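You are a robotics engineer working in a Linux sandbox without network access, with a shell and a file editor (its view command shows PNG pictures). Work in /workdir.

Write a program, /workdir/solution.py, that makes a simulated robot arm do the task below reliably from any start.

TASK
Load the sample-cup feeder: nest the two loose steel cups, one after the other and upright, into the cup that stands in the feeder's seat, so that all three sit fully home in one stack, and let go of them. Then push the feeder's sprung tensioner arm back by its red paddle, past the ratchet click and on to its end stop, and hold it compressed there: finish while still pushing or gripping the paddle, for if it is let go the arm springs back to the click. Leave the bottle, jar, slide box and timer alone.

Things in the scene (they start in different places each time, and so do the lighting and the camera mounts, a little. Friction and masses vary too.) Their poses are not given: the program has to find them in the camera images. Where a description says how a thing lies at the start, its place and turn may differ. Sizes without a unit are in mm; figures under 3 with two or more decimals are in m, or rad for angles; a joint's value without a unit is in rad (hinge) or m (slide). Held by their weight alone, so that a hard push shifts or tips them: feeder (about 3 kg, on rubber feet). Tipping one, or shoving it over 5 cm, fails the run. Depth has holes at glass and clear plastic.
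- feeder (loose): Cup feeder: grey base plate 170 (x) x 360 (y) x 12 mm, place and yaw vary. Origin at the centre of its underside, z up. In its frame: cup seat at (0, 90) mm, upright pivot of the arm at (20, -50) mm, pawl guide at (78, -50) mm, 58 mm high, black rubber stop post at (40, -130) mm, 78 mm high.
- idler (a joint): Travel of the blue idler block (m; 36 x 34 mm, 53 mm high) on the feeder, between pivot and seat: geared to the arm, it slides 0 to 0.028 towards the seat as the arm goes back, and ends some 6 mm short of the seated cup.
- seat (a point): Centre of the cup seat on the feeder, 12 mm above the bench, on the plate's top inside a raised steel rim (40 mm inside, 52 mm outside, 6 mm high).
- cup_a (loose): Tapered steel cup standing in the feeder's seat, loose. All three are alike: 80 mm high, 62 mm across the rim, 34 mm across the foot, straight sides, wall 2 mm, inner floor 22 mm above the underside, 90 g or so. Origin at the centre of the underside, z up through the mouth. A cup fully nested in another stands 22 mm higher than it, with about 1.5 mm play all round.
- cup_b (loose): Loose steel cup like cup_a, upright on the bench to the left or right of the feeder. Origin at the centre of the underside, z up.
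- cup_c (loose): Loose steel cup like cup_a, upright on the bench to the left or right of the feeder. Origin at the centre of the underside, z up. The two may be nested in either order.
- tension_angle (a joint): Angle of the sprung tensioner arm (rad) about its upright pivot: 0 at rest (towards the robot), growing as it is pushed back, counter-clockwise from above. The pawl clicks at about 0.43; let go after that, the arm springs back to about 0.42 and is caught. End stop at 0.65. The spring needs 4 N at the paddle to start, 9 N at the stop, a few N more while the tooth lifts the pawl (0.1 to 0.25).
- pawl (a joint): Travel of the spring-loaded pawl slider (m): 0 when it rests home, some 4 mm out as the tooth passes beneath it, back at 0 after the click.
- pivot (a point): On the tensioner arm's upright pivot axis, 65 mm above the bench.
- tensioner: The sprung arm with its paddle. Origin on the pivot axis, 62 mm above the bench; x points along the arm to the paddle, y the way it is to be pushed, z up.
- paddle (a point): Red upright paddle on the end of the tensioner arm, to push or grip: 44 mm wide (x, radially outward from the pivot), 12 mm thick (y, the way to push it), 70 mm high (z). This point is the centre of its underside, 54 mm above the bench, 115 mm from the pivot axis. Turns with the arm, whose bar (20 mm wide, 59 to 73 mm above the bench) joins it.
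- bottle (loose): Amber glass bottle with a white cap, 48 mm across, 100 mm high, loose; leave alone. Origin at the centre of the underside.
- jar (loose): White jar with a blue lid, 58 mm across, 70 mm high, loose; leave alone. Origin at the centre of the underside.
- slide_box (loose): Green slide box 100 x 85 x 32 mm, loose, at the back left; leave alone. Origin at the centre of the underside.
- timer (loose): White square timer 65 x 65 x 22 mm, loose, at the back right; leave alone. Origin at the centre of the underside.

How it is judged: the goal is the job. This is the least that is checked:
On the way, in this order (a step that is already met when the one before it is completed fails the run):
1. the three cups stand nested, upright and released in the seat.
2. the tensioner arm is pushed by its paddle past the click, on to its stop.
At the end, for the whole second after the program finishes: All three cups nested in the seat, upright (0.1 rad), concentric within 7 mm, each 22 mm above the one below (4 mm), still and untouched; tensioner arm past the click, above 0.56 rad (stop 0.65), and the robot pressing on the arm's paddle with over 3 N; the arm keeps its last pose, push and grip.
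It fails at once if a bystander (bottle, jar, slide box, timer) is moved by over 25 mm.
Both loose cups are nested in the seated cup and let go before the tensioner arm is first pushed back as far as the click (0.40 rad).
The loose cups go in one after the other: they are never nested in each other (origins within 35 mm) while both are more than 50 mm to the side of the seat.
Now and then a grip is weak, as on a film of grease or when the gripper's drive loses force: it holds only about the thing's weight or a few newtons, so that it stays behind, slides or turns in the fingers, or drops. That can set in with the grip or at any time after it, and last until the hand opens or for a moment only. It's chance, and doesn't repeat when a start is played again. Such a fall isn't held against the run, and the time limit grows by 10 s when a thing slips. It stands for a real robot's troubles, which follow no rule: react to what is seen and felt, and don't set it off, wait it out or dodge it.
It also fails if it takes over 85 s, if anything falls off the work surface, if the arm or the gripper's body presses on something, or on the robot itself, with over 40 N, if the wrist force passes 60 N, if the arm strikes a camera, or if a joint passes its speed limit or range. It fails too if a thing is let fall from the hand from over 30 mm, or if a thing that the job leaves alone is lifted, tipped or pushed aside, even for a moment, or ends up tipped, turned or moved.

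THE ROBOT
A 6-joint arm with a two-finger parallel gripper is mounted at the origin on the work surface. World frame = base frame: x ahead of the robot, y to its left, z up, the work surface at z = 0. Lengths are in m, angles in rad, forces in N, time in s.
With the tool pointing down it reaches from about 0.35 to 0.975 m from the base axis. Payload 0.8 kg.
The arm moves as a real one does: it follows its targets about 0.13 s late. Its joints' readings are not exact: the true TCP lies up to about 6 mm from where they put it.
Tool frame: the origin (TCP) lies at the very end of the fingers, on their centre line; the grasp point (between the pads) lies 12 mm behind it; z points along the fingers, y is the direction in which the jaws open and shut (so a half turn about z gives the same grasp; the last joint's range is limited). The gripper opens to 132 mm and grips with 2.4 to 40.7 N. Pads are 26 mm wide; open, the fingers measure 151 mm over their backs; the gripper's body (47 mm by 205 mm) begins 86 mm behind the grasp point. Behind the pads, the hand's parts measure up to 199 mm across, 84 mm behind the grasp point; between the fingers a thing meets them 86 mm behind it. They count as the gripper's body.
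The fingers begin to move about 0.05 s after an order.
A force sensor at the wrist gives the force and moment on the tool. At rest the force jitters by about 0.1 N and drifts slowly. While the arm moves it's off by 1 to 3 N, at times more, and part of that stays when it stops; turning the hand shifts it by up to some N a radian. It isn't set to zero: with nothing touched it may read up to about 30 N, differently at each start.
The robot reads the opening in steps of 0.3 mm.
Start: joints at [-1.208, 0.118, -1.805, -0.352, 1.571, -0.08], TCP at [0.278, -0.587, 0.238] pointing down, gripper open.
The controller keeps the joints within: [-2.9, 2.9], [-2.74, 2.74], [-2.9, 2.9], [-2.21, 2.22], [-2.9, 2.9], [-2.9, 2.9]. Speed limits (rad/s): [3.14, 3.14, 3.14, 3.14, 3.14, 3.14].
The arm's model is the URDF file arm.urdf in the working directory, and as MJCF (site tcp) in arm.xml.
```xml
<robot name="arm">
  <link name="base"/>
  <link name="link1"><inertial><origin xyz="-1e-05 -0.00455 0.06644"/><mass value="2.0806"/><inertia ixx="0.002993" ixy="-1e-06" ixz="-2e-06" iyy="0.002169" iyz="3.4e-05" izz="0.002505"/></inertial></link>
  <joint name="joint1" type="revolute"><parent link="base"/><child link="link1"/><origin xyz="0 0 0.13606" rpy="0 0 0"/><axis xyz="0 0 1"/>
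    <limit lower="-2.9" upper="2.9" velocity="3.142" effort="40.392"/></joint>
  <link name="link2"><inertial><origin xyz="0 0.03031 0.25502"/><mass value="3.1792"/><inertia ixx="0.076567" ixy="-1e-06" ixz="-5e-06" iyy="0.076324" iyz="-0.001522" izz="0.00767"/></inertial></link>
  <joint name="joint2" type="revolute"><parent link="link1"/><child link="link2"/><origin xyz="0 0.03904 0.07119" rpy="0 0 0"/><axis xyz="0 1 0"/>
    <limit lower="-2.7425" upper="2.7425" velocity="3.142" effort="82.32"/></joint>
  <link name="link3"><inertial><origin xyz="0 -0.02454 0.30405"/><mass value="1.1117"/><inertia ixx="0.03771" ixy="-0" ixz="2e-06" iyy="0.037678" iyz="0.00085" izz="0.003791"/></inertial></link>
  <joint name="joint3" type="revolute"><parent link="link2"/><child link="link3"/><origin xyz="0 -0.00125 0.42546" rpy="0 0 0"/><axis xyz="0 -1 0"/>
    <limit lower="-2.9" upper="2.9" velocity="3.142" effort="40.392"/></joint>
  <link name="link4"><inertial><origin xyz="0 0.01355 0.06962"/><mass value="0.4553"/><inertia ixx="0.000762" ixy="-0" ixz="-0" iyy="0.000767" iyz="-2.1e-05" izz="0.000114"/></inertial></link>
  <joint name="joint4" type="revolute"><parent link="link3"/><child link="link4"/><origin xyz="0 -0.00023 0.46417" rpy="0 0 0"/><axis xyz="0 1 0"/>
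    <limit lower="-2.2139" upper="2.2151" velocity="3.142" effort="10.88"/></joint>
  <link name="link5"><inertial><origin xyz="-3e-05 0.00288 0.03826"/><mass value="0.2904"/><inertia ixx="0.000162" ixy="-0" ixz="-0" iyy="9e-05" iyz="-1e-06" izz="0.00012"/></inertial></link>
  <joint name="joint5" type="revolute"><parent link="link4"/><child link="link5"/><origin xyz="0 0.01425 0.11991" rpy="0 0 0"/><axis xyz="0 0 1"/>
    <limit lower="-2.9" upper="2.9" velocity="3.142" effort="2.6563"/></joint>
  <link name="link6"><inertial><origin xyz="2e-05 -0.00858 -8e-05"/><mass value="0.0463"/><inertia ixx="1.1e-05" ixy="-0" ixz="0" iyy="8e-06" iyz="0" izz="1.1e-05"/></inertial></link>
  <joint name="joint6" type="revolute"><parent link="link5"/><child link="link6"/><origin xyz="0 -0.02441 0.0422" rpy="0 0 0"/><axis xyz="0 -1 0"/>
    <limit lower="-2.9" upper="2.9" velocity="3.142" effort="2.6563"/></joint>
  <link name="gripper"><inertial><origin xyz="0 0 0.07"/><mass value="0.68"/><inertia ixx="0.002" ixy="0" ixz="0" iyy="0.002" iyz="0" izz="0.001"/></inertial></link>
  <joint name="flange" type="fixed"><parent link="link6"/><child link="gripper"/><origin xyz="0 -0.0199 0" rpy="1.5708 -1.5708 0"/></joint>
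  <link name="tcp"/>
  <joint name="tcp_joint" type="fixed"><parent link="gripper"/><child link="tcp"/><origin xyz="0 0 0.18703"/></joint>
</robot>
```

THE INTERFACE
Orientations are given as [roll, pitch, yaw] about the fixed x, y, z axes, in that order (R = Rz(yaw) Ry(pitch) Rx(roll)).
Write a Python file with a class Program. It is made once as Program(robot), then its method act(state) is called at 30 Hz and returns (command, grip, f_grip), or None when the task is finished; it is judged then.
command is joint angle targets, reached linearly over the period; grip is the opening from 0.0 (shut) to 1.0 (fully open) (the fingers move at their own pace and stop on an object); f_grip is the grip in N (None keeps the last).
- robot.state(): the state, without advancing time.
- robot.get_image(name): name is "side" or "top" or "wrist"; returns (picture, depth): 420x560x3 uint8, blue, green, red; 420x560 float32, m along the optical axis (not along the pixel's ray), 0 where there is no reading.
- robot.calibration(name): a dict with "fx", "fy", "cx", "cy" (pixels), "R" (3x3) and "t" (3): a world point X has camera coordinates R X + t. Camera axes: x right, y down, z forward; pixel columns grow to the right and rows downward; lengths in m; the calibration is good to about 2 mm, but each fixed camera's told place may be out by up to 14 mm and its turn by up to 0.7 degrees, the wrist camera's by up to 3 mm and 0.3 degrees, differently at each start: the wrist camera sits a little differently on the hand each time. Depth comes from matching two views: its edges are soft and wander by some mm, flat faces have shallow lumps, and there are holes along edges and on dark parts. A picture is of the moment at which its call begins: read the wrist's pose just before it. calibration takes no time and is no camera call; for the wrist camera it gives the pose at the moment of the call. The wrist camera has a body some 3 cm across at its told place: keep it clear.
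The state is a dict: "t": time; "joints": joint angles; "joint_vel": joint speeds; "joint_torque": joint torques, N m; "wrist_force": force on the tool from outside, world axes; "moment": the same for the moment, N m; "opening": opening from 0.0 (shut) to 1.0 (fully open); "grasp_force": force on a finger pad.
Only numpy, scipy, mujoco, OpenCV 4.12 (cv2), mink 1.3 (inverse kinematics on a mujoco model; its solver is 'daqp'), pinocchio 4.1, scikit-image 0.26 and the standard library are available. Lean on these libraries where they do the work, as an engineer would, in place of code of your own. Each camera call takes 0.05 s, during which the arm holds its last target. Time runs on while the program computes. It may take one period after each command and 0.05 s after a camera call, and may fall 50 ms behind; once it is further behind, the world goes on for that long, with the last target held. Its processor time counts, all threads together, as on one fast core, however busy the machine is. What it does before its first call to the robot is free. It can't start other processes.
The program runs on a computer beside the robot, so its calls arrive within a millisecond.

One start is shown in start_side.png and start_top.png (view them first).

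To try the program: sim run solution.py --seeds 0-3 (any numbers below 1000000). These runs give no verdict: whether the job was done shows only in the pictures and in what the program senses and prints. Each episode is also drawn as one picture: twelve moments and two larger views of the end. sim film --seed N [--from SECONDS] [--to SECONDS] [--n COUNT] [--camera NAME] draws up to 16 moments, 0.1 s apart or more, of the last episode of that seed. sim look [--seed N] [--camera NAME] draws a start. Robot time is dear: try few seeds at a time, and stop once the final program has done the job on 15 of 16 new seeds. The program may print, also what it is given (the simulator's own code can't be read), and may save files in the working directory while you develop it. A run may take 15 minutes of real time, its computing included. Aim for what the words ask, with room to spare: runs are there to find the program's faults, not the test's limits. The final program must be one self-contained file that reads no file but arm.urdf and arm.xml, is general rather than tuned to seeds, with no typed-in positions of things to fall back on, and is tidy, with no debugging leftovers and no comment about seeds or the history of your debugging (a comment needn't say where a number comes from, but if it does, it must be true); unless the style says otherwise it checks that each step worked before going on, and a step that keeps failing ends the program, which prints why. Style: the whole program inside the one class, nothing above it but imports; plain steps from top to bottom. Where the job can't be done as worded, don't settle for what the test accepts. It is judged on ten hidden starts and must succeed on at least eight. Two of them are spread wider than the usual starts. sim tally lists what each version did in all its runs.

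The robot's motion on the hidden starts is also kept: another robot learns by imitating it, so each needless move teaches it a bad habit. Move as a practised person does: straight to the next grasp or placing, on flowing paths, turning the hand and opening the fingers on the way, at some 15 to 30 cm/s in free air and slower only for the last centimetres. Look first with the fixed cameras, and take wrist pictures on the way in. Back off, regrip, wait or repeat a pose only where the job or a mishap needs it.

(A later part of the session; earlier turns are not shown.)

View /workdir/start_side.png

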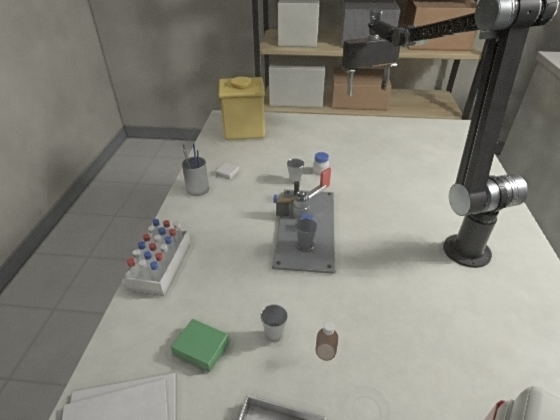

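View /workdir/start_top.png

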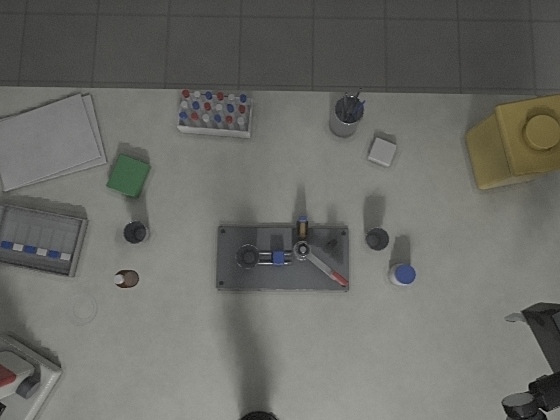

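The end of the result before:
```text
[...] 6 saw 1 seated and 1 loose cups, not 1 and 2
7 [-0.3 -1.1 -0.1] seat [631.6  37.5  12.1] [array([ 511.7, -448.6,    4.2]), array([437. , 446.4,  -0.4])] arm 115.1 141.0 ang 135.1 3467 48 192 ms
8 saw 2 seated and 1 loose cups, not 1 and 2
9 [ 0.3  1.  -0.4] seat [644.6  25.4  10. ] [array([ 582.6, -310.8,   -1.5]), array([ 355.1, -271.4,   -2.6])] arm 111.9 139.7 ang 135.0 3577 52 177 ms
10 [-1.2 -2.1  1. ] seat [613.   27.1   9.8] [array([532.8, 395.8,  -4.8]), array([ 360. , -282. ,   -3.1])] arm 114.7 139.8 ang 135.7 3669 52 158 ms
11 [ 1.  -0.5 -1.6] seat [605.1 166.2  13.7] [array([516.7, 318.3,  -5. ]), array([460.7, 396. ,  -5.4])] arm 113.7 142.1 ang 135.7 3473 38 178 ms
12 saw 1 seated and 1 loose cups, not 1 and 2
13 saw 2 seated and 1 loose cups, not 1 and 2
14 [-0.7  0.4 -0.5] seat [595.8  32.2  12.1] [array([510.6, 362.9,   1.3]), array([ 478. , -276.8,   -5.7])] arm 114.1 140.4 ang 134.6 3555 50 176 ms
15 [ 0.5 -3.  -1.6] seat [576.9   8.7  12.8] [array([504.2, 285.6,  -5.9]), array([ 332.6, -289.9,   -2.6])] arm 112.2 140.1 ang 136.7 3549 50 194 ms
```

```bash
cd /workdir; python - <<'E'
s=open('solution.py').read()
s=s.replace('''            patch = ndimage.binary_fill_holes(labels[window] == label) & skirt[window]
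            blob = points[window][patch]
            if len(blob) > 100 and 0.045 < np.ptp(blob[:, :2], axis=0).max() < 0.11:
                yield blob
''','''            patch = labels[window] == label
            if 60 < patch.sum() < 3000:
                blob = points[window][convex_hull_image(patch) & skirt[window]]
                if len(blob) > 100 and 0.045 < np.ptp(blob[:, :2], axis=0).max() < 0.11:
                    yield blob
''').replace("import Rotation\n","import Rotation\nfrom skimage.morphology import convex_hull_image\n")
open('solution.py','w').write(s)
E
cat > dev/off2.py <<'E'
from off import *
for i in range(16):
    p=Program(Fake(load(i))); pic,depth,points,eye=p.fixed_view('top'); h=np.where(depth>0,points[...,2],0)
    print(i)
    for b in p.blobs(points,h>0.045,h>0.016):
        mid=np.percentile(b,[2,98],axis=0).mean(0)*[1,1,0]
        c=p.fit_cup(b,eye,(mid+0.006*p.UP,p.UP),scatter=0.003)
        if c:
            d=p.cup_distance(b,eye,*c); print('   ',len(b),mid*1e3,c[0]*1e3,'%.2f %.1f'%(np.mean(d<0.003),np.median(d)*1e3))
E
python dev/off2.py
```

```text
0
    459 [592.6 151.1   0. ] [589.5 147.9  12.9] 0.79 1.2
    364 [ 568.3 -383.5    0. ] [ 566.2 -379.2   46.7] 0.55 2.5
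    445 [502.8 325.5   0. ] [502.  322.5   1.3] 0.79 1.4
    449 [ 450.3 -486.9    0. ] [ 449.7 -481.9    3.3] 0.78 1.4
1
    297 [ 648.2 -298.     0. ] [ 637.6 -291.2   -0.4] 0.83 1.0
    432 [523.7 210.6   0. ] [520.2 204.4  13.2] 0.75 1.3
    349 [479.9 448.3   0. ] [477.4 433.   -0.3] 0.83 1.2
    359 [403.5 333.9   0. ] [404.2 330.9  47.7] 0.55 2.6
2
    408 [610.7 -37.5   0. ] [606.4 -37.   10.9] 0.80 1.3
    330 [544.9 378.4   0. ] [543.3 366.1  -0.7] 0.84 1.1
    369 [ 423.9 -356.2    0. ] [ 423.6 -352.2   46.7] 0.56 2.5
    413 [395.9 356.9   0. ] [397.6 354.3  -0.8] 0.82 1.2
3
    124 [910.9 171.7   0. ] [922.7 166.9  18. ] 0.35 5.0
    199 [906.9  93.9   0. ] [915.8  93.7  11.7] 0.26 7.2
    343 [528.7 303.8   0. ] [526.4 294.4  -0.4] 0.83 1.1
    398 [474.  -50.3   0. ] [473.  -50.4  12.5] 0.79 1.2
    299 [ 484.5 -482.3    0. ] [ 484.2 -465.8   -0.4] 0.85 1.3
    390 [400.  363.9   0. ] [400.5 357.9  46.5] 0.56 2.6
4
    430 [560.2 205.4   0. ] [557.1 200.   13. ] 0.76 1.5
    348 [ 512.5 -380.3    0. ] [ 509.5 -370.4    1.4] 0.78 1.4
    363 [439.  388.7   0. ] [437.3 383.3  47.2] 0.53 2.7
    363 [ 411.2 -281.9    0. ] [ 411.2 -273.5    0.1] 0.83 1.2
5
    439 [643.9 177.2   0. ] [639.4 171.5  13.1] 0.76 1.5
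    329 [ 584.6 -291.8    0. ] [ 583.6 -289.5   45.9] 0.56 2.4
    317 [535.  344.9   0. ] [533.  328.7   0.1] 0.85 1.2
    473 [371.9 412.6   0. ] [372.4 408.9  -0.2] 0.77 1.4
6
    182 [904.7 151.4   0. ] [916.5 153.3  11.8] 0.25 7.2
    387 [607.4 130.4   0. ] [601.6 127.9  12.4] 0.79 1.4
    329 [ 580.3 -365.4    0. ] [ 577.3 -359.8   47.1] 0.58 2.4
    486 [513.3 423.7   0. ] [510.4 419.5  -1.1] 0.76 1.8
    367 [ 479.6 -396.     0. ] [ 477.4 -382.4   -0.9] 0.81 1.3
7
    412 [638.4  38.2   0. ] [631.6  37.5  12.1] 0.79 1.3
    427 [ 515.  -452.5    0. ] [ 511.7 -448.6    1.1] 0.78 1.4
    343 [438.5 463.1   0. ] [436.9 445.7  -1.8] 0.80 1.3
    355 [ 440.4 -368.1    0. ] [ 440.4 -363.7   47.6] 0.56 2.6
8
    357 [558.4 358.7   0. ] [557.2 356.1  46.1] 0.57 2.4
    422 [512.3  87.    0. ] [508.2  85.6  11.4] 0.82 1.3
    365 [ 458.1 -383.5    0. ] [ 456.7 -372.2    0.7] 0.82 1.3
    359 [355.2 402.5   0. ] [356.7 384.6  -0.2] 0.78 1.3
9
    198 [883.1 230.6   0. ] [882.7 231.4  15.6] 0.21 9.1
    374 [651.2  26.6   0. ] [644.9  25.5  11.7] 0.81 1.1
    353 [ 585.8 -321.2    0. ] [ 582.7 -310.6    0.1] 0.77 1.3
    331 [586.6 391.2   0. ] [585.4 385.8  46. ] 0.60 2.2
    387 [ 353.1 -279.6    0. ] [ 355.3 -271.5   -0.6] 0.86 1.1
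10
    399 [618.7  28.7   0. ] [613.3  27.1  12.5] 0.77 1.2
    332 [ 576.5 -333.4    0. ] [ 574.8 -329.3   47.6] 0.55 2.6
    363 [533.4 414.4   0. ] [533.1 396.2  -1.9] 0.80 1.3
    377 [ 357.6 -289.3    0. ] [ 360.2 -282.5    0.1] 0.83 1.1
11
    407 [611.3 168.6   0. ] [604.9 165.9  12.2] 0.77 1.2
    354 [519.8 331.5   0. ] [517.  319.   -0.8] 0.83 1.1
    339 [ 470.9 -334.3    0. ] [ 470.6 -330.4   47. ] 0.61 2.3
    387 [461.2 413.3   0. ] [460.8 397.   -0.4] 0.82 1.1
12
    356 [654.5 137.9   0. ] [645.4 133.5  11.2] 0.82 1.2
    328 [567.5 422.2   0. ] [566.2 409.7  -3.2] 0.81 1.2
    449 [ 463.5 -459.4    0. ] [ 461.8 -455.6    0.9] 0.77 1.3
    321 [ 423.8 -320.5    0. ] [ 425.2 -317.    46.7] 0.59 2.4
13
    215 [901.5  99.6   0. ] [899.1  98.7  14.3] 0.25 9.6
    338 [ 666.6 -273.5    0. ] [ 660.6 -268.1   -0.5] 0.82 1.3
    327 [612.1 308.    0. ] [611.5 302.9  48. ] 0.56 2.5
    426 [518.7 169.4   0. ] [516.9 164.2  12.4] 0.80 1.2
    430 [516.8 412.6   0. ] [515.9 406.8   0.9] 0.76 1.4
14
    342 [596.6 418.9   0. ] [594.9 412.3  46.9] 0.58 2.3
    427 [599.4  33.8   0. ] [595.8  32.2  12. ] 0.80 1.4
    447 [512.3 366.8   0. ] [510.4 362.5   1.9] 0.77 1.4
    370 [ 478.6 -286.5    0. ] [ 478.  -277.5    0.1] 0.83 1.1
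15
    177 [876.6 224.7   0. ] [872.2 225.4  14.2] 0.18 8.7
    327 [ 615.7 -370.8    0. ] [ 613.6 -366.3   46.8] 0.60 2.3
    409 [579.5   7.5   0. ] [576.9   8.7  12.8] 0.84 1.2
    376 [508.  297.6   0. ] [504.5 286.2   0.3] 0.81 1.4
    382 [ 332.5 -298.     0. ] [ 332.3 -290.1   -0. ] 0.86 1.1
```

```bash
cd /workdir; sed -i 's/< 0.003) > 0.7 and/< 0.003) > 0.6 and/' solution.py; OMP_NUM_THREADS=1 python dev/off.py | cut -c1-170; mkdir -p logs; cat > dev/wrap.py <<'E'
import numpy as np, pickle, time, os
_ns={}; exec(open('/workdir/solution.py').read(),_ns); Base=_ns['Program']
np.set_printoptions(precision=1,suppress=True,linewidth=200)
class Rec:
    def __init__(s,r): s.r=r; s.pics=[]
    def state(s): return s.r.state()
    def calibration(s,n): return s.r.calibration(n)
    def get_image(s,n):
        st=s.r.state(); c=s.r.calibration(n); o=s.r.get_image(n); s.pics.append((n,o[0],o[1],c,st)); return o
class Program(Base):
    def __init__(s,robot):
        s.log=[]; s.dbg=None; s.phase=''
        super().__init__(Rec(robot))
    def say(s,*a): print('%.2f'%s.state['t'],*a)
    def survey(s):
        o=super().survey(); s.tag='%d_%d'%(s.stack[0]*1e3,s.stack[1]*1e3); s.say('tag',s.tag,'mount',s.mount_error*1e3); s.surveyed=True; return o
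    def fit_cup(s,p,e,g,**k):
        o=super().fit_cup(p,e,g,**k)
        if hasattr(s,'surveyed') and k.get('scatter',0)<0.002: s.say('  fit',s.phase,*(['moved',(o[0]-g[0])*1e3,'axis',o[1]*100] if o else ['NONE']))
        return o
    def pick(s,c):
        s.phase='pick'; o=yield from super().pick(c); s.say('picked',o,'gap %.1f'%(s.gap()*1e3),'yaw %.2f'%s.pose[5],'err',(s.tcp()[0]-s.goal[:3])*1e3); return o
    def nest(s):
        s.phase='nest'; o=yield from super().nest(); s.say('nested',o,'held',s.held[0]*1e3,s.held[1]*100,'err',(s.tcp()[0]-s.goal[:3])*1e3); s.phase='check'; return o
    def is_home(s,c):
        o=super().is_home(c); s.say('home',o,(c[0]-s.stack-s.drift-[0,0,.022])*1e3,c[1]*100); return o
    def tension(s):
        s.phase='tension'; yield from super().tension()
    def sight_paddle(s,p,r):
        o=super().sight_paddle(p,r); s.say('  paddle',(o-p)*1e3); return o
    def act(s,st):
        o=super().act(st)
        if o is None: pickle.dump((s.log,s.robot.pics),open('/workdir/logs/%s.pkl'%getattr(s,'tag','x'),'wb'))
        else: s.log.append((st,o,s.pose.copy(),s.goal.copy(),s.phase,s.dbg))
        return o
E
cat > dev/a2.py <<'E'
from u import *
import mujoco,sys
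from scipy.spatial.transform import Rotation as Rot
np.set_printoptions(precision=1,suppress=True,linewidth=200)
m=mujoco.MjModel.from_xml_path('/workdir/arm.xml');D=mujoco.MjData(m)
log,pics=pickle.load(open('/workdir/logs/%s.pkl'%sys.argv[1],'rb'))
t0,t1,step=float(sys.argv[2]),float(sys.argv[3]),int(sys.argv[4])
prev=None
for i,(st,o,p,g,ph,dbg) in enumerate(log):
    D.qpos[:]=st['joints'];mujoco.mj_kinematics(m,D);x=D.site_xpos[0].copy()
    v=0 if prev is None else np.linalg.norm(x-prev[0])/(st['t']-prev[1]); prev=(x,st['t'])
    if t0<=st['t']<=t1 and i%step==0:
        if dbg is None or ph!='tension': print('%.2f'%st['t'],ph,'cmd',(p-g)[:3]*1e3,'act',(x-g[:3])*1e3,'v%.0f'%(v*100),'F',st['wrist_force']-log[0][0]['wrist_force'],'%.1f %.1f'%(st['opening']*132,st['grasp_force']))
        else:
            pv,rest,a=dbg; d=x-pv; am=np.arctan2(d[1],d[0])-rest+np.arctan2(.019,.115); am=(am+np.pi)%(2*np.pi)-np.pi
            R=Rot.from_euler('z',rest+am).as_matrix()
            print('%.2f'%st['t'],'cmd %.3f act %.3f r %.1f'%(a,am,np.hypot(*d[:2])*1e3),'F',(st['wrist_force']-F0)@R)
    if dbg is None: F0=st['wrist_force']
E
sim run dev/wrap.py --seeds 0-1
```

```text
0 [-1.3  0.7 -0.7] seat [589.5 147.9  12.9] [array([502. , 322.5,   1.3]), array([ 449.7, -481.9,    3.3])] arm 113.4 142.8 ang 133.8 3509 60 195 ms
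1 [-0.7 -2.2 -0.4] seat [520.2 204.4  13.2] [array([ 637.6, -291.2,   -0.4]), array([477.4, 433. ,  -0.3])] arm 114.7 141.5 ang 134.6 3565 40 166 ms
2 [ 0.2 -0.2 -0.9] seat [606.4 -37.   10.9] [array([543.3, 366.1,  -0.7]), array([397.6, 354.3,  -0.8])] arm 114.2 140.0 ang 135.7 3649 39 175 ms
3 [-2.1  0.2  0.7] seat [473.  -50.4  12.5] [array([526.4, 294.4,  -0.4]), array([ 484.2, -465.8,   -0.4])] arm 116.0 139.3 ang 134.7 3581 39 164 ms
4 [ 0.6 -0.4  1.9] seat [557.1 200.   13. ] [array([ 509.5, -370.4,    1.4]), array([ 411.2, -273.5,    0.1])] arm 112.7 146.0 ang 134.6 3595 34 136 ms
5 [ 0.3  0.7 -2.3] seat [639.4 171.5  13.1] [array([533. , 328.7,   0.1]), array([372.4, 408.9,  -0.2])] arm 116.9 140.0 ang 135.1 3535 36 168 ms
6 [2.1 0.5 0.6] seat [601.6 127.9  12.4] [array([510.4, 419.5,  -1.1]), array([ 477.4, -382.4,   -0.9])] arm 117.6 142.9 ang 132.9 3593 53 230 ms
7 [-0.3 -1.1 -0.1] seat [631.6  37.5  12.1] [array([ 511.7, -448.6,    1.1]), array([436.9, 445.7,  -1.8])] arm 115.1 141.0 ang 135.1 3467 43 181 ms
8 [-0.3 -1.3 -0.1] seat [508.2  85.6  11.4] [array([ 456.7, -372.2,    0.7]), array([356.7, 384.6,  -0.2])] arm 113.4 141.8 ang 132.7 3499 42 159 ms
9 [ 0.3  1.  -0.4] seat [644.9  25.5  11.7] [array([ 582.7, -310.6,    0.1]), array([ 355.3, -271.5,   -0.6])] arm 111.9 139.8 ang 135.2 3577 35 158 ms
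10 [-1.2 -2.1  1. ] seat [613.3  27.1  12.5] [array([533.1, 396.2,  -1.9]), array([ 360.2, -282.5,    0.1])] arm 114.7 139.9 ang 135.8 3669 43 183 ms
11 [ 1.  -0.5 -1.6] seat [604.9 165.9  12.2] [array([517. , 319. ,  -0.8]), array([460.8, 397. ,  -0.4])] arm 113.7 141.8 ang 135.6 3473 33 162 ms
12 [-2.2  0.6  1.5] seat [645.4 133.5  11.2] [array([566.2, 409.7,  -3.2]), array([ 461.8, -455.6,    0.9])] arm 112.6 143.7 ang 135.0 3592 37 173 ms
13 [ 0.2  1.2 -0.8] seat [516.9 164.2  12.4] [array([ 660.6, -268.1,   -0.5]), array([515.9, 406.8,   0.9])] arm 113.4 144.2 ang 134.8 3576 50 202 ms
14 [-0.7  0.4 -0.5] seat [595.8  32.2  12. ] [array([510.4, 362.5,   1.9]), array([ 478. , -277.5,    0.1])] arm 114.1 140.4 ang 134.5 3555 35 151 ms
15 [ 0.5 -3.  -1.6] seat [576.9   8.7  12.8] [array([504.5, 286.2,   0.3]), array([ 332.3, -290.1,   -0. ])] arm 112.2 140.1 ang 136.7 3549 32 193 ms
seed 0: ran (18.58 s, 0.08 s of it while the program computed)
  peaks (forces smoothed over 0.04 s; joint_speed as a share of its limit): {'wrist_N': 11.47, 'joint_speed': 0.3}
  printed:
    0.00 tag 589_148 mount [-0.3  0.7 -1.9]
    0.85   fit pick moved [-6.7  1.2  3.3] axis [  0.   0. 100.]
    1.20   fit pick moved [ 0.3 -0.  -0.4] axis [  0.   0. 100.]
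    2.35 picked True gap 59.5 yaw -0.99 err [ 0.4 -0.3  0.9]
    5.05   fit nest moved [ 0.6 -0.5 -0.6] axis [  0.5  -0.4 100. ]
    5.05   fit nest moved [-13.7   4.1   5. ] axis [  0.   0. 100.]
    5.57   fit nest moved [ 0.4 -0.5 -0. ] axis [  0.1   0.2 100. ]
    5.57   fit nest NONE
    6.78 nested True held [ 0.8 -0.4 65.6] [  -1.1    0.2 -100. ] err [1.1 0.  1.2]
    6.78   fit check moved [-0.8 -0.2 -4.3] axis [ -1.3  -0.3 100. ]
    6.78 home True [ 0.5 -0.2 -2.6] [ -1.3  -0.3 100. ]
    7.60   fit pick moved [-0.8  0.1 -0.6] axis [  0.   0. 100.]
    7.98   fit pick moved [-0.3 -0.1 -1.2] axis [  0.   0. 100.]
    8.97 picked True gap 60.9 yaw -0.83 err [-0.3  1.3  0.7]
    10.10   fit nest moved [ 1.1  0.6 -0.6] axis [  0.7   0.1 100. ]
    10.10   fit nest moved [-1.3  2.2 -0.5] axis [  0.   0. 100.]
    10.62   fit nest moved [-0.8  0.8 -0.1] axis [  1.5  -0.2 100. ]
    10.62   fit nest moved [ 0.2 -1.6  0.7] axis [  0.   0. 100.]
    11.77 nested True held [ 0.3 -0.4 65.4] [   1.5    0.2 -100. ] err [ 1.4 -0.   1.6]
    11.77   fit check moved [-0.9 -0.4 -2.3] axis [ -1.2  -0.5 100. ]
    11.77 home True [ 0.8 -0.3 -0.2] [ -1.2  -0.5 100. ]
    12.75   paddle [ 8.6 -1.4  0. ]
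    13.13   paddle [-1.  -1.4  0. ]
    Done: three cups nested, tensioner held on its stop.
seed 1: ran (19.61 s, 0.07 s of it while the program computed)
  peaks (forces smoothed over 0.04 s; joint_speed as a share of its limit): {'wrist_N': 11.59, 'joint_speed': 0.38}
  printed:
    0.00 tag 518_205 mount [ 0.1 -2.2 -1.3]
    1.77   fit pick moved [ 8.  -5.7  4.2] axis [  0.   0. 100.]
    2.12   fit pick moved [-0.  -0.1 -0.7] axis [  0.   0. 100.]
    3.24 picked True gap 60.6 yaw -1.13 err [ 0.6 -0.4  1. ]
    5.58   fit nest moved [ 1.  -0.5 -0.2] axis [ -0.8   0.  100. ]
    5.58   fit nest moved [ 8.5 -2.3  6.8] axis [  0.   0. 100.]
    6.09   fit nest moved [-0.4  0.8 -0. ] axis [ -0.   -1.7 100. ]
    6.09   fit nest moved [ 0.9 -4.3 -2.5] axis [  0.   0. 100.]
    7.44 nested True held [-0.8 -0.3 65.2] [   0.9    0.2 -100. ] err [ 1.  -0.2  1.1]
    7.44   fit check moved [-1.1  0.7 -2. ] axis [ -0.5  -0.2 100. ]
    7.44 home True [ 0.1  0.5 -0.4] [ -0.5  -0.2 100. ]
    8.39   fit pick moved [-4.5  4.6  1.7] axis [  0.   0. 100.]
    8.78   fit pick moved [-0.1 -0.1 -1.3] axis [  0.   0. 100.]
    9.79 picked True gap 60.2 yaw -1.01 err [0.1 0.9 0.8]
    11.09   fit nest moved [ 0.6  0.2 -0.3] axis [  0.1  -0.2 100. ]
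    11.09   fit nest moved [-0.5  1.5 -0.6] axis [  0.   0. 100.]
    11.57   fit nest moved [-0.   0.5  0. ] axis [ -0.3  -0.3 100. ]
    11.57   fit nest moved [-0.1 -1.2  0.6] axis [  0.   0. 100.]
    12.72 nested True held [ 0.3 -0.2 65.1] [   0.6   -0.1 -100. ] err [0.8 0.4 1.1]
    12.72   fit check moved [-0.6  0.1 -1.8] axis [ -1.1  -0.9 100. ]
    12.72 home True [ 0.3  0.6 -0.2] [ -1.1  -0.9 100. ]
    13.74   paddle [-0.2  4.8  0. ]
    14.12   paddle [ 0.1 -1.5  0. ]
    Done: three cups nested, tensioner held on its stop.
seed 0 drawn, picture: /workdir/pics/film_19_0.png
seed 1 drawn, picture: /workdir/pics/film_19_1.png
2 run
```

View /workdir/pics/film_19_0.png

```bash
cd /workdir; python dev/a2.py 589_148 0 7.5 2;  python dev/a2.py 589_148 13 20 2; python dev/a2.py 518_205 14.5 20 3
```

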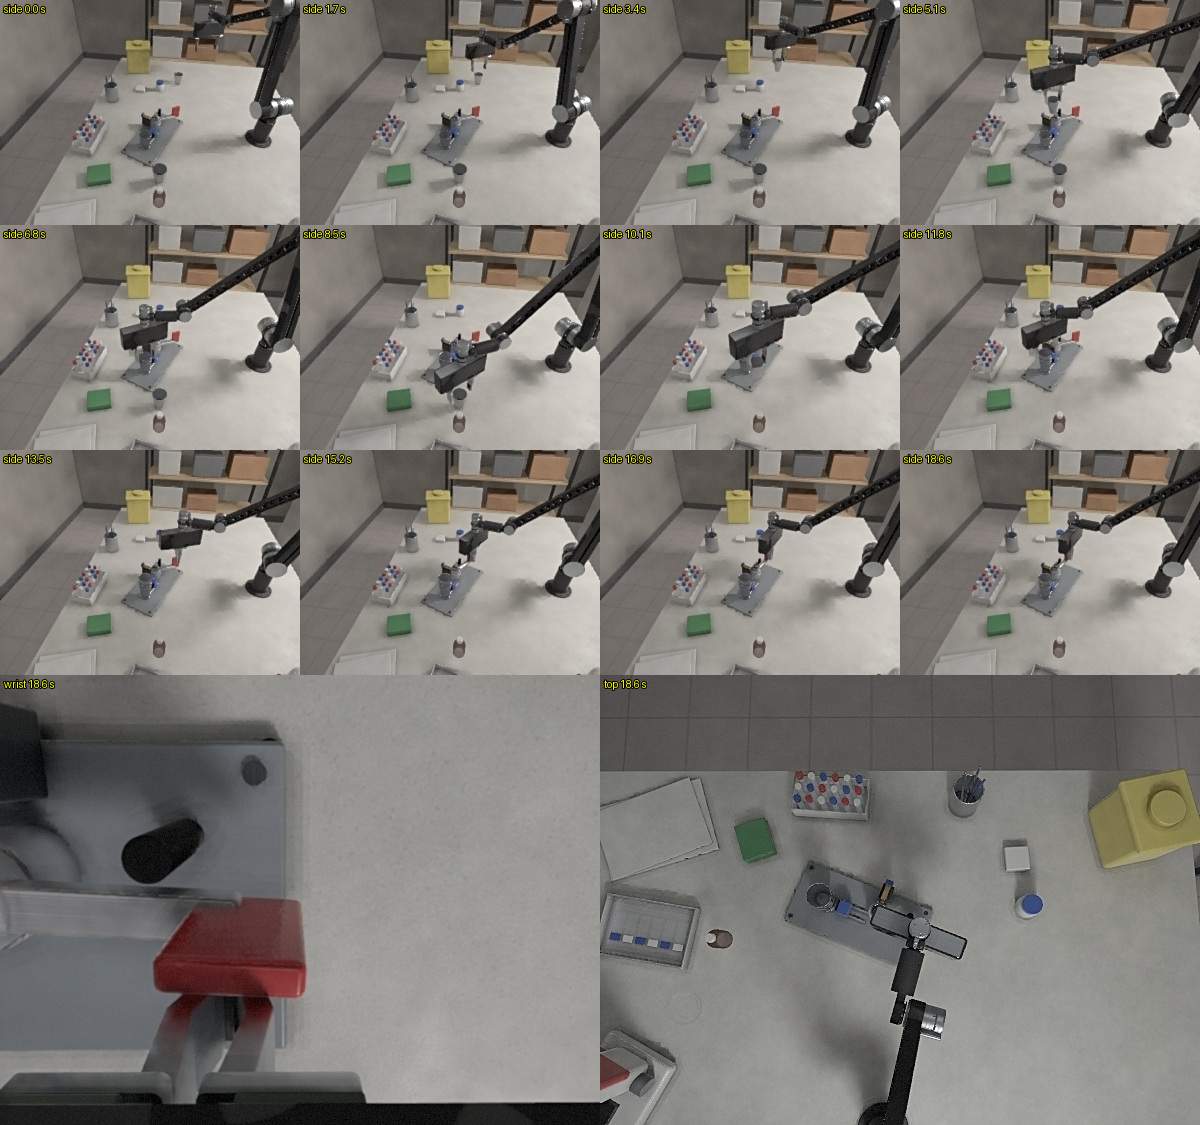

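```text
0.00 pick cmd [-173.7  -97.7  163.6] act [-173.7  -97.8  163.6] v0 F [0. 0. 0.] 131.9 0.0
0.25 pick cmd [-172.8  -97.2  163.4] act [-173.7  -97.9  164. ] v0 F [-0.2 -0.  -0. ] 131.2 0.0
0.32 pick cmd [-170.1  -95.7  162.6] act [-174.3  -96.   161.6] v6 F [-0.4  0.4  0.1] 122.2 0.0
0.38 pick cmd [-164.9  -92.8  161.3] act [-174.8  -94.8  159.8] v2 F [-0.6  0.5 -0.8] 109.7 0.0
0.45 pick cmd [-157.   -88.3  159.2] act [-174.3  -94.9  160.2] v2 F [-0.1  0.3 -0.2] 96.6 0.0
0.52 pick cmd [-146.5  -82.4  156.4] act [-174.4  -95.5  160.3] v2 F [-2.1 -0.7 -0.7] 90.0 0.0
0.58 pick cmd [-133.4  -75.1  153. ] act [-163.   -90.2  158.9] v23 F [-2.1  0.1 -1.3] 88.6 0.0
0.65 pick cmd [-118.5  -66.7  149. ] act [-151.2  -83.9  157.1] v20 F [-0.7  1.6 -0.4] 88.3 0.0
0.72 pick cmd [-102.8  -57.9  144.9] act [-140.3  -77.9  155.4] v18 F [-1.8 -0.6 -0.7] 87.9 0.0
0.78 pick cmd [-87.  -49.  140.7] act [-124.8  -69.6  153.4] v29 F [-1.7  0.4 -0. ] 87.9 0.0
0.85 pick cmd [-64.6 -41.3 133. ] act [-101.9  -62.   147.3] v28 F [ 0.1 -0.9 -0.1] 87.9 0.0
0.97 pick cmd [-50.6 -32.4 128.2] act [-74.7 -45.1 140.3] v28 F [-1.7 -0.1 -1.8] 87.9 0.0
1.03 pick cmd [-37.4 -23.7 122.2] act [-58.4 -36.2 137.8] v29 F [1.7 2.2 0.7] 87.9 0.0
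1.10 pick cmd [-25.4 -16.  114.8] act [-51.7 -32.7 133.8] v11 F [-1.4 -0.5 -0.4] 87.9 0.0
1.17 pick cmd [-15.6  -9.7 106.3] act [-38.1 -24.  127.8] v28 F [ 0.9  0.6 -1.1] 87.9 0.0
1.28 pick cmd [-8.5 -5.2 97.4] act [-21.3 -12.4 115.5] v21 F [-1.3  0.3 -0.5] 87.9 0.0
1.35 pick cmd [-3.4 -2.1 87.3] act [-10.9  -4.7 109.2] v17 F [-0.6  1.6 -1.9] 87.9 0.0
1.42 pick cmd [-0.6 -0.4 76.3] act [ -3.7  -2.2 103. ] v12 F [ 0.5  1.  -0.6] 87.9 0.0
1.48 pick cmd [ 0.  -0.  63.7] act [-4.6 -3.6 93. ] v17 F [-0.8  0.1  0.3] 87.9 0.0
1.55 pick cmd [ 0.  -0.  49.5] act [ 0.5  0.5 81. ] v20 F [ 0.3  1.7 -0.4] 87.9 0.0
1.62 pick cmd [ 0.  -0.  35.5] act [ 0.8  0.3 69. ] v18 F [-0.4  1.2  0.3] 87.9 0.0
1.68 pick cmd [ 0.  -0.  23.9] act [ 3.6  1.9 55.9] v21 F [ 0.1  0.7 -0.5] 87.9 0.0
1.75 pick cmd [ 0.  -0.  15.3] act [ 0.9  0.7 41.6] v22 F [-0.5  1.3 -1.1] 87.9 0.0
1.82 pick cmd [ 0.  -0.   8.9] act [ 0.6  1.4 28.8] v18 F [-0.5  0.7 -1.8] 87.9 0.0
1.88 pick cmd [ 0.  -0.   4.2] act [ 1.3  1.9 19.2] v13 F [ 0.3  0.5 -1.3] 87.9 0.0
1.95 pick cmd [ 0.  -0.   1.2] act [ 0.2  0.5 12.4] v10 F [ 0.6  0.5 -1.1] 87.9 0.0
2.02 pick cmd [ 0.  -0.   0.1] act [-0.1 -0.1  7.1] v7 F [-0.4  0.3 -0.7] 87.9 0.0
2.08 pick cmd [ 0. -0.  0.] act [-0.   0.2  3.3] v5 F [-0.6  0.3 -0.9] 87.9 0.0
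2.15 pick cmd [ 0. -0.  0.] act [0.3 0.4 1.4] v2 F [-0.5  0.8 -1.3] 87.9 0.0
2.22 pick cmd [ 0. -0.  0.] act [0.9 0.4 1.1] v1 F [-0.7  0.4 -0.7] 83.4 0.0
2.28 pick cmd [ 0. -0.  0.] act [1.2 0.3 1. ] v0 F [-0.5  0.5 -0.5] 72.3 0.0
2.35 nest cmd [-146.6 -629.   -31.9] act [-146.2 -629.3  -31.2] v3 F [-0.8  0.1 -0.6] 59.5 21.5
2.42 nest cmd [-146.6 -629.   -30.8] act [-146.1 -629.3  -31.2] v0 F [-0.5  0.4 -0.7] 59.5 20.0
2.48 nest cmd [-146.6 -629.   -27.6] act [-146.1 -629.3  -31.2] v0 F [-0.6  0.3 -0.7] 59.5 20.0
2.55 nest cmd [-146.6 -629.   -21.5] act [-146.1 -629.3  -31.2] v0 F [-0.6  0.3 -0.4] 59.5 20.0
2.62 nest cmd [-146.6 -629.   -12.2] act [-146.6 -628.5  -31.2] v2 F [ 0.5 -0.6 -0.7] 59.5 20.0
2.68 nest cmd [-146.6 -629.     0.2] act [-148.9 -624.8  -30.7] v7 F [-0.6  0.7 -2.9] 59.5 20.0
2.75 nest cmd [-146.6 -629.    15.6] act [-150.7 -622.6  -25.7] v11 F [-0.   1.4 -3.4] 59.5 20.0
2.82 nest cmd [-146.6 -629.    32.1] act [-151.2 -622.7  -14.6] v18 F [-0.1  0.8 -2.2] 59.5 20.0
2.88 nest cmd [-146.6 -629.    47.3] act [-150.9 -623.4    0.1] v23 F [-0.1 -0.6 -1.5] 59.5 20.0
2.95 nest cmd [-146.4 -627.8   59.9] act [-150.2 -624.1   16.3] v25 F [ 0.3  0.6 -0.8] 59.5 20.0
3.02 nest cmd [-145.4 -623.7   70.3] act [-149.7 -624.8   32.3] v23 F [-0.8 -1.6  0.1] 59.5 20.0
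3.08 nest cmd [-143.7 -616.5   79. ] act [-149.8 -624.8   46.2] v20 F [ 0.5  1.3 -0.3] 59.5 20.0
3.15 nest cmd [-141.3 -606.    86.4] act [-151.  -623.2   57.4] v16 F [ 0.2  0.2 -1.4] 59.5 20.0
3.22 nest cmd [-138.  -592.    92.3] act [-153.3 -620.    66.5] v15 F [-1.  -1.3 -0.8] 59.5 20.0
3.28 nest cmd [-134.1 -575.2   96.3] act [-151.7 -612.7   75.9] v23 F [-1.  -0.8 -2.6] 59.5 20.0
3.35 nest cmd [-129.9 -557.2   98.6] act [-141.8 -600.1   87.9] v30 F [-0.1 -1.6 -0.3] 59.5 20.0
3.42 nest cmd [-125.7 -539.1   99.6] act [-137.1 -586.    95.6] v24 F [-1.3 -0.5  0.5] 59.5 20.0
3.48 nest cmd [-121.4 -520.9   99.6] act [-135.4 -569.8   97.4] v25 F [-0.7  1.  -1.7] 59.5 20.0
3.55 nest cmd [-117.2 -502.7   99.6] act [-130.5 -550.8   98.1] v31 F [ 0.2 -0.7 -2.7] 59.5 20.0
3.62 nest cmd [-113.  -484.6   99.6] act [-124.7 -531.7   99. ] v30 F [-0.8  0.  -2.6] 59.5 20.0
3.68 nest cmd [-108.7 -466.4   99.6] act [-119.5 -512.5   99.4] v30 F [-0.1  0.1 -1. ] 59.5 20.0
3.75 nest cmd [-104.5 -448.2   99.6] act [-115.2 -494.    99.2] v28 F [-0.3  0.4 -1.8] 59.5 20.0
3.82 nest cmd [-100.2 -430.    99.6] act [-110.8 -475.8   99.3] v28 F [ 1.1  0.4 -1.6] 59.5 20.0
3.88 nest cmd [ -96.  -411.8   99.6] act [-106.4 -457.7   99.5] v28 F [ 0.6  0.2 -1.6] 59.5 20.0
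3.95 nest cmd [ -91.8 -393.7   99.6] act [-102.  -439.4   99.6] v28 F [-0.2  1.  -1.9] 59.5 20.0
4.02 nest cmd [ -87.5 -375.5   99.6] act [ -97.7 -421.2   99.6] v28 F [-0.8  1.5 -0.7] 59.5 20.0
4.08 nest cmd [ -83.3 -357.3   99.6] act [ -93.3 -403.    99.6] v28 F [ 0.2 -0.9 -1.1] 59.5 20.0
4.15 nest cmd [ -79.1 -339.1   99.6] act [ -88.9 -384.8   99.7] v28 F [ 0.1 -0.7 -1.9] 59.5 20.0
4.22 nest cmd [ -74.8 -320.9   99.6] act [ -84.6 -366.7   99.8] v28 F [-0.  -0.9 -0.5] 59.5 20.0
4.28 nest cmd [ -70.6 -302.8   99.6] act [ -80.3 -348.5   99.8] v28 F [-0.3  0.3 -1.2] 59.5 20.0
4.35 nest cmd [ -66.3 -284.6   99.6] act [ -75.9 -330.3   99.8] v28 F [-0.1 -0.5 -2.4] 59.5 20.0
4.42 nest cmd [ -62.1 -266.4   99.6] act [ -71.6 -312.1   99.9] v28 F [-1.5  0.8 -1.2] 59.5 20.0
4.48 nest cmd [ -57.9 -248.2   99.6] act [ -67.2 -293.9   99.9] v28 F [-0.4  1.1 -2.2] 59.5 20.0
4.55 nest cmd [ -53.6 -230.    99.6] act [ -62.9 -275.8   99.9] v28 F [ 0.8  1.5 -2.4] 59.5 20.0
4.62 nest cmd [ -49.4 -211.9   99.6] act [ -58.7 -257.5   99.9] v28 F [-0.  -0.2 -1.4] 59.5 20.0
4.68 nest cmd [ -45.2 -193.7   99.6] act [ -55.3 -239.1   99.9] v28 F [-0.6 -1.8 -0.8] 59.5 20.0
4.75 nest cmd [ -40.9 -175.5   99.6] act [ -52.3 -220.6   99.7] v28 F [-0.9 -0.9 -0.3] 59.5 20.0
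4.82 nest cmd [ -36.7 -157.3   99.6] act [ -49.9 -202.    97.8] v28 F [-0.3  0.  -2. ] 59.5 20.0
4.88 nest cmd [ -32.4 -139.1   99.6] act [ -47.2 -183.6   95.9] v28 F [ 0.1 -0.6 -1.1] 59.5 20.0
4.95 nest cmd [ -28.2 -121.    99.6] act [ -42.9 -165.8   96. ] v28 F [ 0.3  0.4 -1.4] 59.5 20.0
5.02 nest cmd [ -24.  -102.8   99.6] act [ -38.3 -147.9   96.5] v28 F [ 0.6 -0.5 -1.6] 59.5 20.0
5.13 nest cmd [ -6.6 -88.5  94.2] act [ -17.1 -120.6   90.7] v28 F [-1.3  0.  -3.3] 59.5 20.0
5.20 nest cmd [ -6.1 -69.3  94.4] act [ -15.1 -103.6   90.7] v25 F [-0.2  0.2 -2.5] 59.5 20.0
5.27 nest cmd [ -5.3 -50.5  92.9] act [-12.9 -92.6  90.7] v13 F [ 0.5 -0.8 -1.5] 59.5 20.0
5.33 nest cmd [ -3.9 -33.7  89.3] act [-10.8 -81.4  91. ] v21 F [-0.1 -0.2 -1.7] 59.5 20.0
5.40 nest cmd [ -2.4 -20.1  83.5] act [ -8.9 -66.3  90.2] v22 F [-0.9 -0.1 -2.5] 59.5 20.0
5.47 nest cmd [ -1.1 -10.4  76.1] act [ -7.9 -43.4  87.4] v37 F [-1.   0.6 -1. ] 59.5 20.0
5.53 nest cmd [-0.2 -4.  67.1] act [ -7.4 -25.8  82.6] v24 F [ 0.2  0.3 -0.2] 59.5 20.0
5.65 nest cmd [ 0.3 -0.6 56.3] act [-5.7 -8.7 70. ] v16 F [-0.5  1.2 -1.2] 59.5 20.0
5.72 nest cmd [ 0.2 -0.1 43.8] act [-3.3 -8.2 64.7] v9 F [-0.2 -1.1 -1.3] 59.5 20.0
5.78 nest cmd [ 0.1 -0.  31.6] act [ 2.  -3.8 61.4] v12 F [ 0.3 -0.6  0.1] 59.5 20.0
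5.85 nest cmd [ 0.1 -0.  21.7] act [ 5.1  0.3 54.2] v14 F [ 0.5  0.4 -0.5] 59.5 20.0
5.92 nest cmd [ 0.  -0.  14.9] act [ 4.6  1.7 42.2] v19 F [ 0.4  0.3 -0.6] 59.5 20.0
5.98 nest cmd [ 0.  -0.  10.9] act [ 3.3  0.9 30.3] v17 F [ 0.3  0.9 -1.5] 59.5 20.0
6.05 nest cmd [ 0.  -0.   8.4] act [ 3.6 -1.2 22.5] v11 F [-0.3  0.4 -1.6] 59.5 20.0
6.12 nest cmd [ 0.  -0.   6.4] act [ 3.9 -1.5 17.4] v7 F [-0.4  0.6 -1.4] 59.5 20.0
6.18 nest cmd [ 0.  -0.   4.4] act [ 3.  -0.7 13.1] v6 F [-0.4  0.3 -0.9] 59.5 20.0
6.25 nest cmd [ 0.  -0.   2.7] act [ 2.3 -0.8  9.7] v5 F [-0.8  0.2 -1.4] 59.5 20.0
6.32 nest cmd [ 0.  -0.   1.3] act [ 2.  -1.   7.2] v4 F [-0.7  0.1 -1. ] 59.5 20.0
6.38 nest cmd [ 0.  -0.   0.5] act [ 1.5 -1.2  4.8] v4 F [-0.2  0.2 -1.3] 59.5 20.0
6.45 nest cmd [ 0.  -0.   0.1] act [ 1.  -1.3  2.8] v3 F [-0.4  0.6 -1.5] 59.5 20.0
6.52 nest cmd [ 0. -0. -0.] act [ 0.7 -1.2  1.4] v2 F [-0.8  0.1 -1.6] 59.5 20.0
6.58 nest cmd [ 0. -0. -0.] act [ 0.5 -0.7  0.8] v1 F [-0.5  0.4 -1.4] 59.5 20.0
6.65 nest cmd [ 0. -0. -0.] act [ 0.4 -0.4  0.5] v1 F [-0.1  0.5 -1.5] 60.2 1.1
6.72 nest cmd [ 0. -0. -0.] act [ 1.  -0.1  1.1] v2 F [-0.   0.3 -0.2] 69.2 0.0
6.78 pick cmd [  87.1 -173.8   36.6] act [  88.2 -173.8   37.7] v1 F [-0.5  0.4 -0.4] 77.2 0.0
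6.90 pick cmd [  87.1 -173.8   37.6] act [  87.9 -173.7   37.4] v1 F [-0.6  0.4  0. ] 80.6 0.0
6.97 pick cmd [  87.1 -173.8   40.8] act [  88.2 -173.6   37.8] v0 F [-0.4  0.4 -0.2] 85.8 0.0
7.03 pick cmd [  87.  -173.7   46.6] act [  87.4 -173.7   37.1] v2 F [-0.  -0.1 -0.6] 87.6 0.0
7.10 pick cmd [  86.1 -171.9   53.8] act [  85.7 -173.9   36.4] v3 F [ 0.2  0.9 -0.4] 87.9 0.0
7.17 pick cmd [  83.7 -167.    60.7] act [  82.7 -174.9   37.6] v5 F [-0.3  1.1 -0.3] 87.9 0.0
7.23 pick cmd [  79.7 -159.    66.4] act [  81.3 -175.2   43. ] v10 F [-0.5  1.3 -1.4] 87.9 0.0
7.30 pick cmd [  74.1 -147.8   71. ] act [  81.4 -175.2   51.1] v13 F [ 0.1 -1.7 -1.1] 87.9 0.0
7.37 pick cmd [  67.  -133.8   74.4] act [  79.2 -164.4   59.9] v25 F [0.7 0.6 0.1] 87.9 0.0
7.43 pick cmd [  59.1 -118.    76.5] act [  74.8 -152.3   66.8] v21 F [-0.4  1.2 -0.1] 87.9 0.0
7.50 pick cmd [  50.8 -101.5   77.5] act [  69.1 -140.1   71.5] v23 F [-0.4 -0.2 -0.2] 87.9 0.0
13.00 tension cmd [14.5 19.7 72. ] act [37.7 46.8 85.8] v23 F [ 0.1 -0.7  0.1] 0.3 0.0
13.07 tension cmd [ 8.6 11.6 65.5] act [28.5 35.  82.4] v23 F [ 0.3  1.1 -0.2] 0.3 0.0
13.13 tension cmd [ 5.   7.1 57.6] act [21.2 25.3 77.3] v22 F [-0.4  0.   0.2] 0.3 0.0
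13.25 tension cmd [ 1.9  3.  48.4] act [10.7  7.7 66.9] v17 F [-0.5 -1.  -1.1] 0.3 0.0
13.32 tension cmd [ 0.3  0.9 37.6] act [ 8.9  8.9 62.1] v10 F [ 0.3  0.3 -0.1] 0.3 0.0
13.38 tension cmd [ 0.2  0.5 26.5] act [ 5.8  3.8 55.2] v19 F [-0.1 -0.3 -0.5] 0.3 0.0
13.45 tension cmd [ 0.1  0.3 16.7] act [ 4.   4.3 45.1] v17 F [-0.4  1.5  1. ] 0.3 0.0
13.52 tension cmd [0.1 0.2 9.1] act [ 2.6  1.6 34.3] v17 F [-1.1  1.6 -0.6] 0.3 0.0
13.58 tension cmd [0.  0.1 3.8] act [ 1.9 -0.2 24.4] v14 F [-0.2  0.3 -0.9] 0.3 0.0
13.65 tension cmd [0.  0.1 0.9] act [ 1.9  0.4 16.2] v12 F [-0.8  0.3 -1.3] 0.3 0.0
13.72 tension cmd [0.  0.  0.1] act [ 1.7 -0.1 10.2] v8 F [-0.6  0.9 -1.1] 0.3 0.0
13.78 cmd -0.090 act -0.085 r 115.1 F [0.2 0.4 0.3]
13.85 cmd -0.056 act -0.087 r 115.2 F [0.4 0.  0.2]
13.92 cmd -0.022 act -0.087 r 115.1 F [ 0.9  0.3 -0. ]
13.98 cmd 0.012 act -0.083 r 114.8 F [ 0.4 -0.2  1.4]
14.05 cmd 0.046 act -0.073 r 115.6 F [ 0.3 -0.5  0.2]
14.12 cmd 0.080 act -0.060 r 116.4 F [-0.2 -0.5  0.5]
14.18 cmd 0.114 act -0.015 r 118.6 F [ 0.5 -0.4  0.5]
14.25 cmd 0.148 act 0.013 r 119.6 F [ 1.8 -0.9  1. ]
14.32 cmd 0.182 act 0.013 r 118.4 F [ 2.7 -4.3  3.3]
14.38 cmd 0.216 act 0.045 r 118.1 F [ 3.5 -3.5  3.8]
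14.45 cmd 0.250 act 0.072 r 117.9 F [ 3.2 -5.5  3.1]
14.52 cmd 0.284 act 0.104 r 117.9 F [ 4.9 -8.   7.1]
14.58 cmd 0.318 act 0.135 r 117.6 F [ 2.7 -5.2  3.5]
14.65 cmd 0.352 act 0.172 r 117.5 F [ 4.3 -6.   4.9]
14.72 cmd 0.386 act 0.210 r 117.4 F [ 3.6 -4.6  3.5]
14.78 cmd 0.420 act 0.246 r 117.3 F [ 3.9 -6.1  5.5]
14.85 cmd 0.454 act 0.282 r 117.2 F [ 4.1 -6.6  3.8]
14.92 cmd 0.488 act 0.318 r 117.2 F [ 4.1 -6.   3.8]
14.98 cmd 0.505 act 0.355 r 117.2 F [ 3.1 -5.9  2.9]
15.05 cmd 0.515 act 0.388 r 117.1 F [ 3.9 -6.1  4.7]
15.12 cmd 0.525 act 0.410 r 117.0 F [ 2.5 -5.8  3.8]
15.18 cmd 0.535 act 0.426 r 117.0 F [ 2.  -5.4  3.1]
15.25 cmd 0.545 act 0.439 r 117.0 F [ 1.8 -4.7  2.6]
15.32 cmd 0.555 act 0.448 r 117.0 F [ 2.9 -6.5  4. ]
15.38 cmd 0.565 act 0.457 r 117.1 F [ 3.3 -7.2  5.1]
15.45 cmd 0.575 act 0.467 r 117.1 F [ 2.4 -7.5  5.3]
15.52 cmd 0.585 act 0.477 r 117.1 F [ 3.3 -7.9  5.2]
15.58 cmd 0.595 act 0.487 r 117.0 F [ 3.2 -7.2  5.2]
15.65 cmd 0.605 act 0.498 r 117.0 F [ 2.9 -6.9  5. ]
15.72 cmd 0.615 act 0.508 r 117.0 F [ 2.4 -7.6  5.7]
15.78 cmd 0.625 act 0.518 r 117.0 F [ 2.3 -7.8  5.2]
15.85 cmd 0.635 act 0.528 r 117.0 F [ 2.8 -8.1  5.4]
15.92 cmd 0.645 act 0.538 r 117.0 F [ 2.3 -8.   5.1]
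15.98 cmd 0.655 act 0.548 r 117.0 F [ 2.5 -8.2  5.6]
16.05 cmd 0.665 act 0.559 r 117.0 F [ 3.  -8.1  5.7]
16.12 cmd 0.675 act 0.569 r 117.0 F [ 2.6 -8.2  5.9]
16.18 cmd 0.685 act 0.579 r 116.9 F [ 2.9 -8.3  5.9]
16.25 cmd 0.695 act 0.589 r 116.9 F [ 2.9 -8.2  5.9]
16.32 cmd 0.695 act 0.599 r 116.9 F [ 2.6 -8.7  5.9]
16.38 cmd 0.695 act 0.607 r 116.9 F [ 3.  -8.9  5.8]
16.45 cmd 0.695 act 0.611 r 116.9 F [ 2.8 -8.8  5.7]
16.52 cmd 0.695 act 0.612 r 116.9 F [ 2.4 -8.8  5.9]
16.58 cmd 0.695 act 0.613 r 116.9 F [ 2.4 -8.6  5.8]
16.65 cmd 0.695 act 0.613 r 116.9 F [ 2.4 -8.7  5.8]
16.72 cmd 0.695 act 0.613 r 116.9 F [ 2.3 -8.7  5.8]
16.78 cmd 0.695 act 0.613 r 116.9 F [ 2.5 -8.7  5.7]
16.85 cmd 0.695 act 0.613 r 116.9 F [ 2.4 -8.7  5.8]
16.92 cmd 0.695 act 0.613 r 116.9 F [ 2.4 -8.7  5.8]
16.98 cmd 0.695 act 0.613 r 116.9 F [ 2.3 -8.6  5.9]
17.05 cmd 0.695 act 0.613 r 116.9 F [ 2.5 -8.6  5.7]
17.12 cmd 0.695 act 0.613 r 116.9 F [ 2.4 -8.6  5.8]
17.18 cmd 0.695 act 0.613 r 116.9 F [ 2.5 -8.7  5.7]
17.25 cmd 0.695 act 0.613 r 116.9 F [ 2.4 -8.9  5.7]
14.57 tension cmd [-0.   0.1  4.4] act [ 3.1 -3.9 28.3] v15 F [-0.5  1.5 -0.8] 0.3 0.0
14.68 tension cmd [-0.   0.   0.5] act [ 3.2 -3.7 16. ] v11 F [ 0.9  1.  -0.8] 0.3 0.0
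14.78 tension cmd [-0.  0.  0.] act [ 2.1 -6.9  7.9] v8 F [ 0.7  0.1 -1.1] 0.3 0.0
14.88 cmd -0.056 act -0.064 r 118.6 F [-0.2 -0.6  0.9]
14.97 cmd -0.005 act -0.060 r 118.1 F [-0.2 -0.3  1.4]
15.07 cmd 0.046 act -0.072 r 118.2 F [-0.2 -0.8  0.3]
15.18 cmd 0.097 act -0.028 r 116.4 F [-0.2 -0.7  0.1]
15.28 cmd 0.148 act 0.020 r 115.4 F [-0.5 -5.   3.6]
15.38 cmd 0.199 act 0.066 r 116.1 F [ 1.3 -4.7  4.6]
15.47 cmd 0.250 act 0.115 r 116.1 F [ 1.  -7.9  7. ]
15.57 cmd 0.301 act 0.167 r 115.9 F [-0.4 -8.5  5.5]
15.68 cmd 0.352 act 0.221 r 115.8 F [-0.9 -6.5  4.4]
15.78 cmd 0.403 act 0.272 r 115.7 F [-1.  -5.8  3.5]
15.88 cmd 0.454 act 0.323 r 115.7 F [-0.8 -7.1  5.5]
15.97 cmd 0.500 act 0.375 r 115.5 F [-1.  -6.8  5.7]
16.07 cmd 0.515 act 0.426 r 115.3 F [-1.4 -6.1  4. ]
16.18 cmd 0.530 act 0.453 r 115.4 F [-3.3 -8.2  6.8]
16.27 cmd 0.545 act 0.470 r 115.4 F [-3.2 -7.6  6.5]
16.38 cmd 0.560 act 0.485 r 115.4 F [-2.7 -8.   7. ]
16.48 cmd 0.575 act 0.500 r 115.3 F [-3.3 -8.4  6.4]
16.57 cmd 0.590 act 0.515 r 115.3 F [-3.5 -8.   6.8]
16.68 cmd 0.605 act 0.530 r 115.3 F [-3.3 -8.5  7.3]
16.77 cmd 0.620 act 0.545 r 115.3 F [-3.3 -8.2  7.1]
16.88 cmd 0.635 act 0.560 r 115.3 F [-3.8 -8.5  7.1]
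16.98 cmd 0.650 act 0.574 r 115.3 F [-3.6 -8.9  7.7]
17.07 cmd 0.665 act 0.589 r 115.3 F [-3.8 -8.7  7.2]
17.18 cmd 0.680 act 0.604 r 115.2 F [-4.4 -8.3  7.5]
17.27 cmd 0.695 act 0.619 r 115.3 F [-3.9 -9.1  7.7]
17.38 cmd 0.695 act 0.633 r 115.2 F [-4.  -8.9  7.2]
17.48 cmd 0.695 act 0.640 r 115.2 F [-4.4 -8.7  7.9]
17.57 cmd 0.695 act 0.641 r 115.2 F [-4.5 -9.   7.8]
17.68 cmd 0.695 act 0.641 r 115.2 F [-4.5 -9.1  7.9]
17.77 cmd 0.695 act 0.642 r 115.2 F [-4.5 -8.9  7.9]
17.88 cmd 0.695 act 0.642 r 115.2 F [-4.4 -9.   7.8]
17.98 cmd 0.695 act 0.642 r 115.2 F [-4.5 -8.9  7.9]
18.07 cmd 0.695 act 0.641 r 115.2 F [-4.6 -8.8  8. ]
18.18 cmd 0.695 act 0.641 r 115.2 F [-4.4 -8.9  7.9]
18.27 cmd 0.695 act 0.642 r 115.2 F [-4.4 -8.8  7.8]
```

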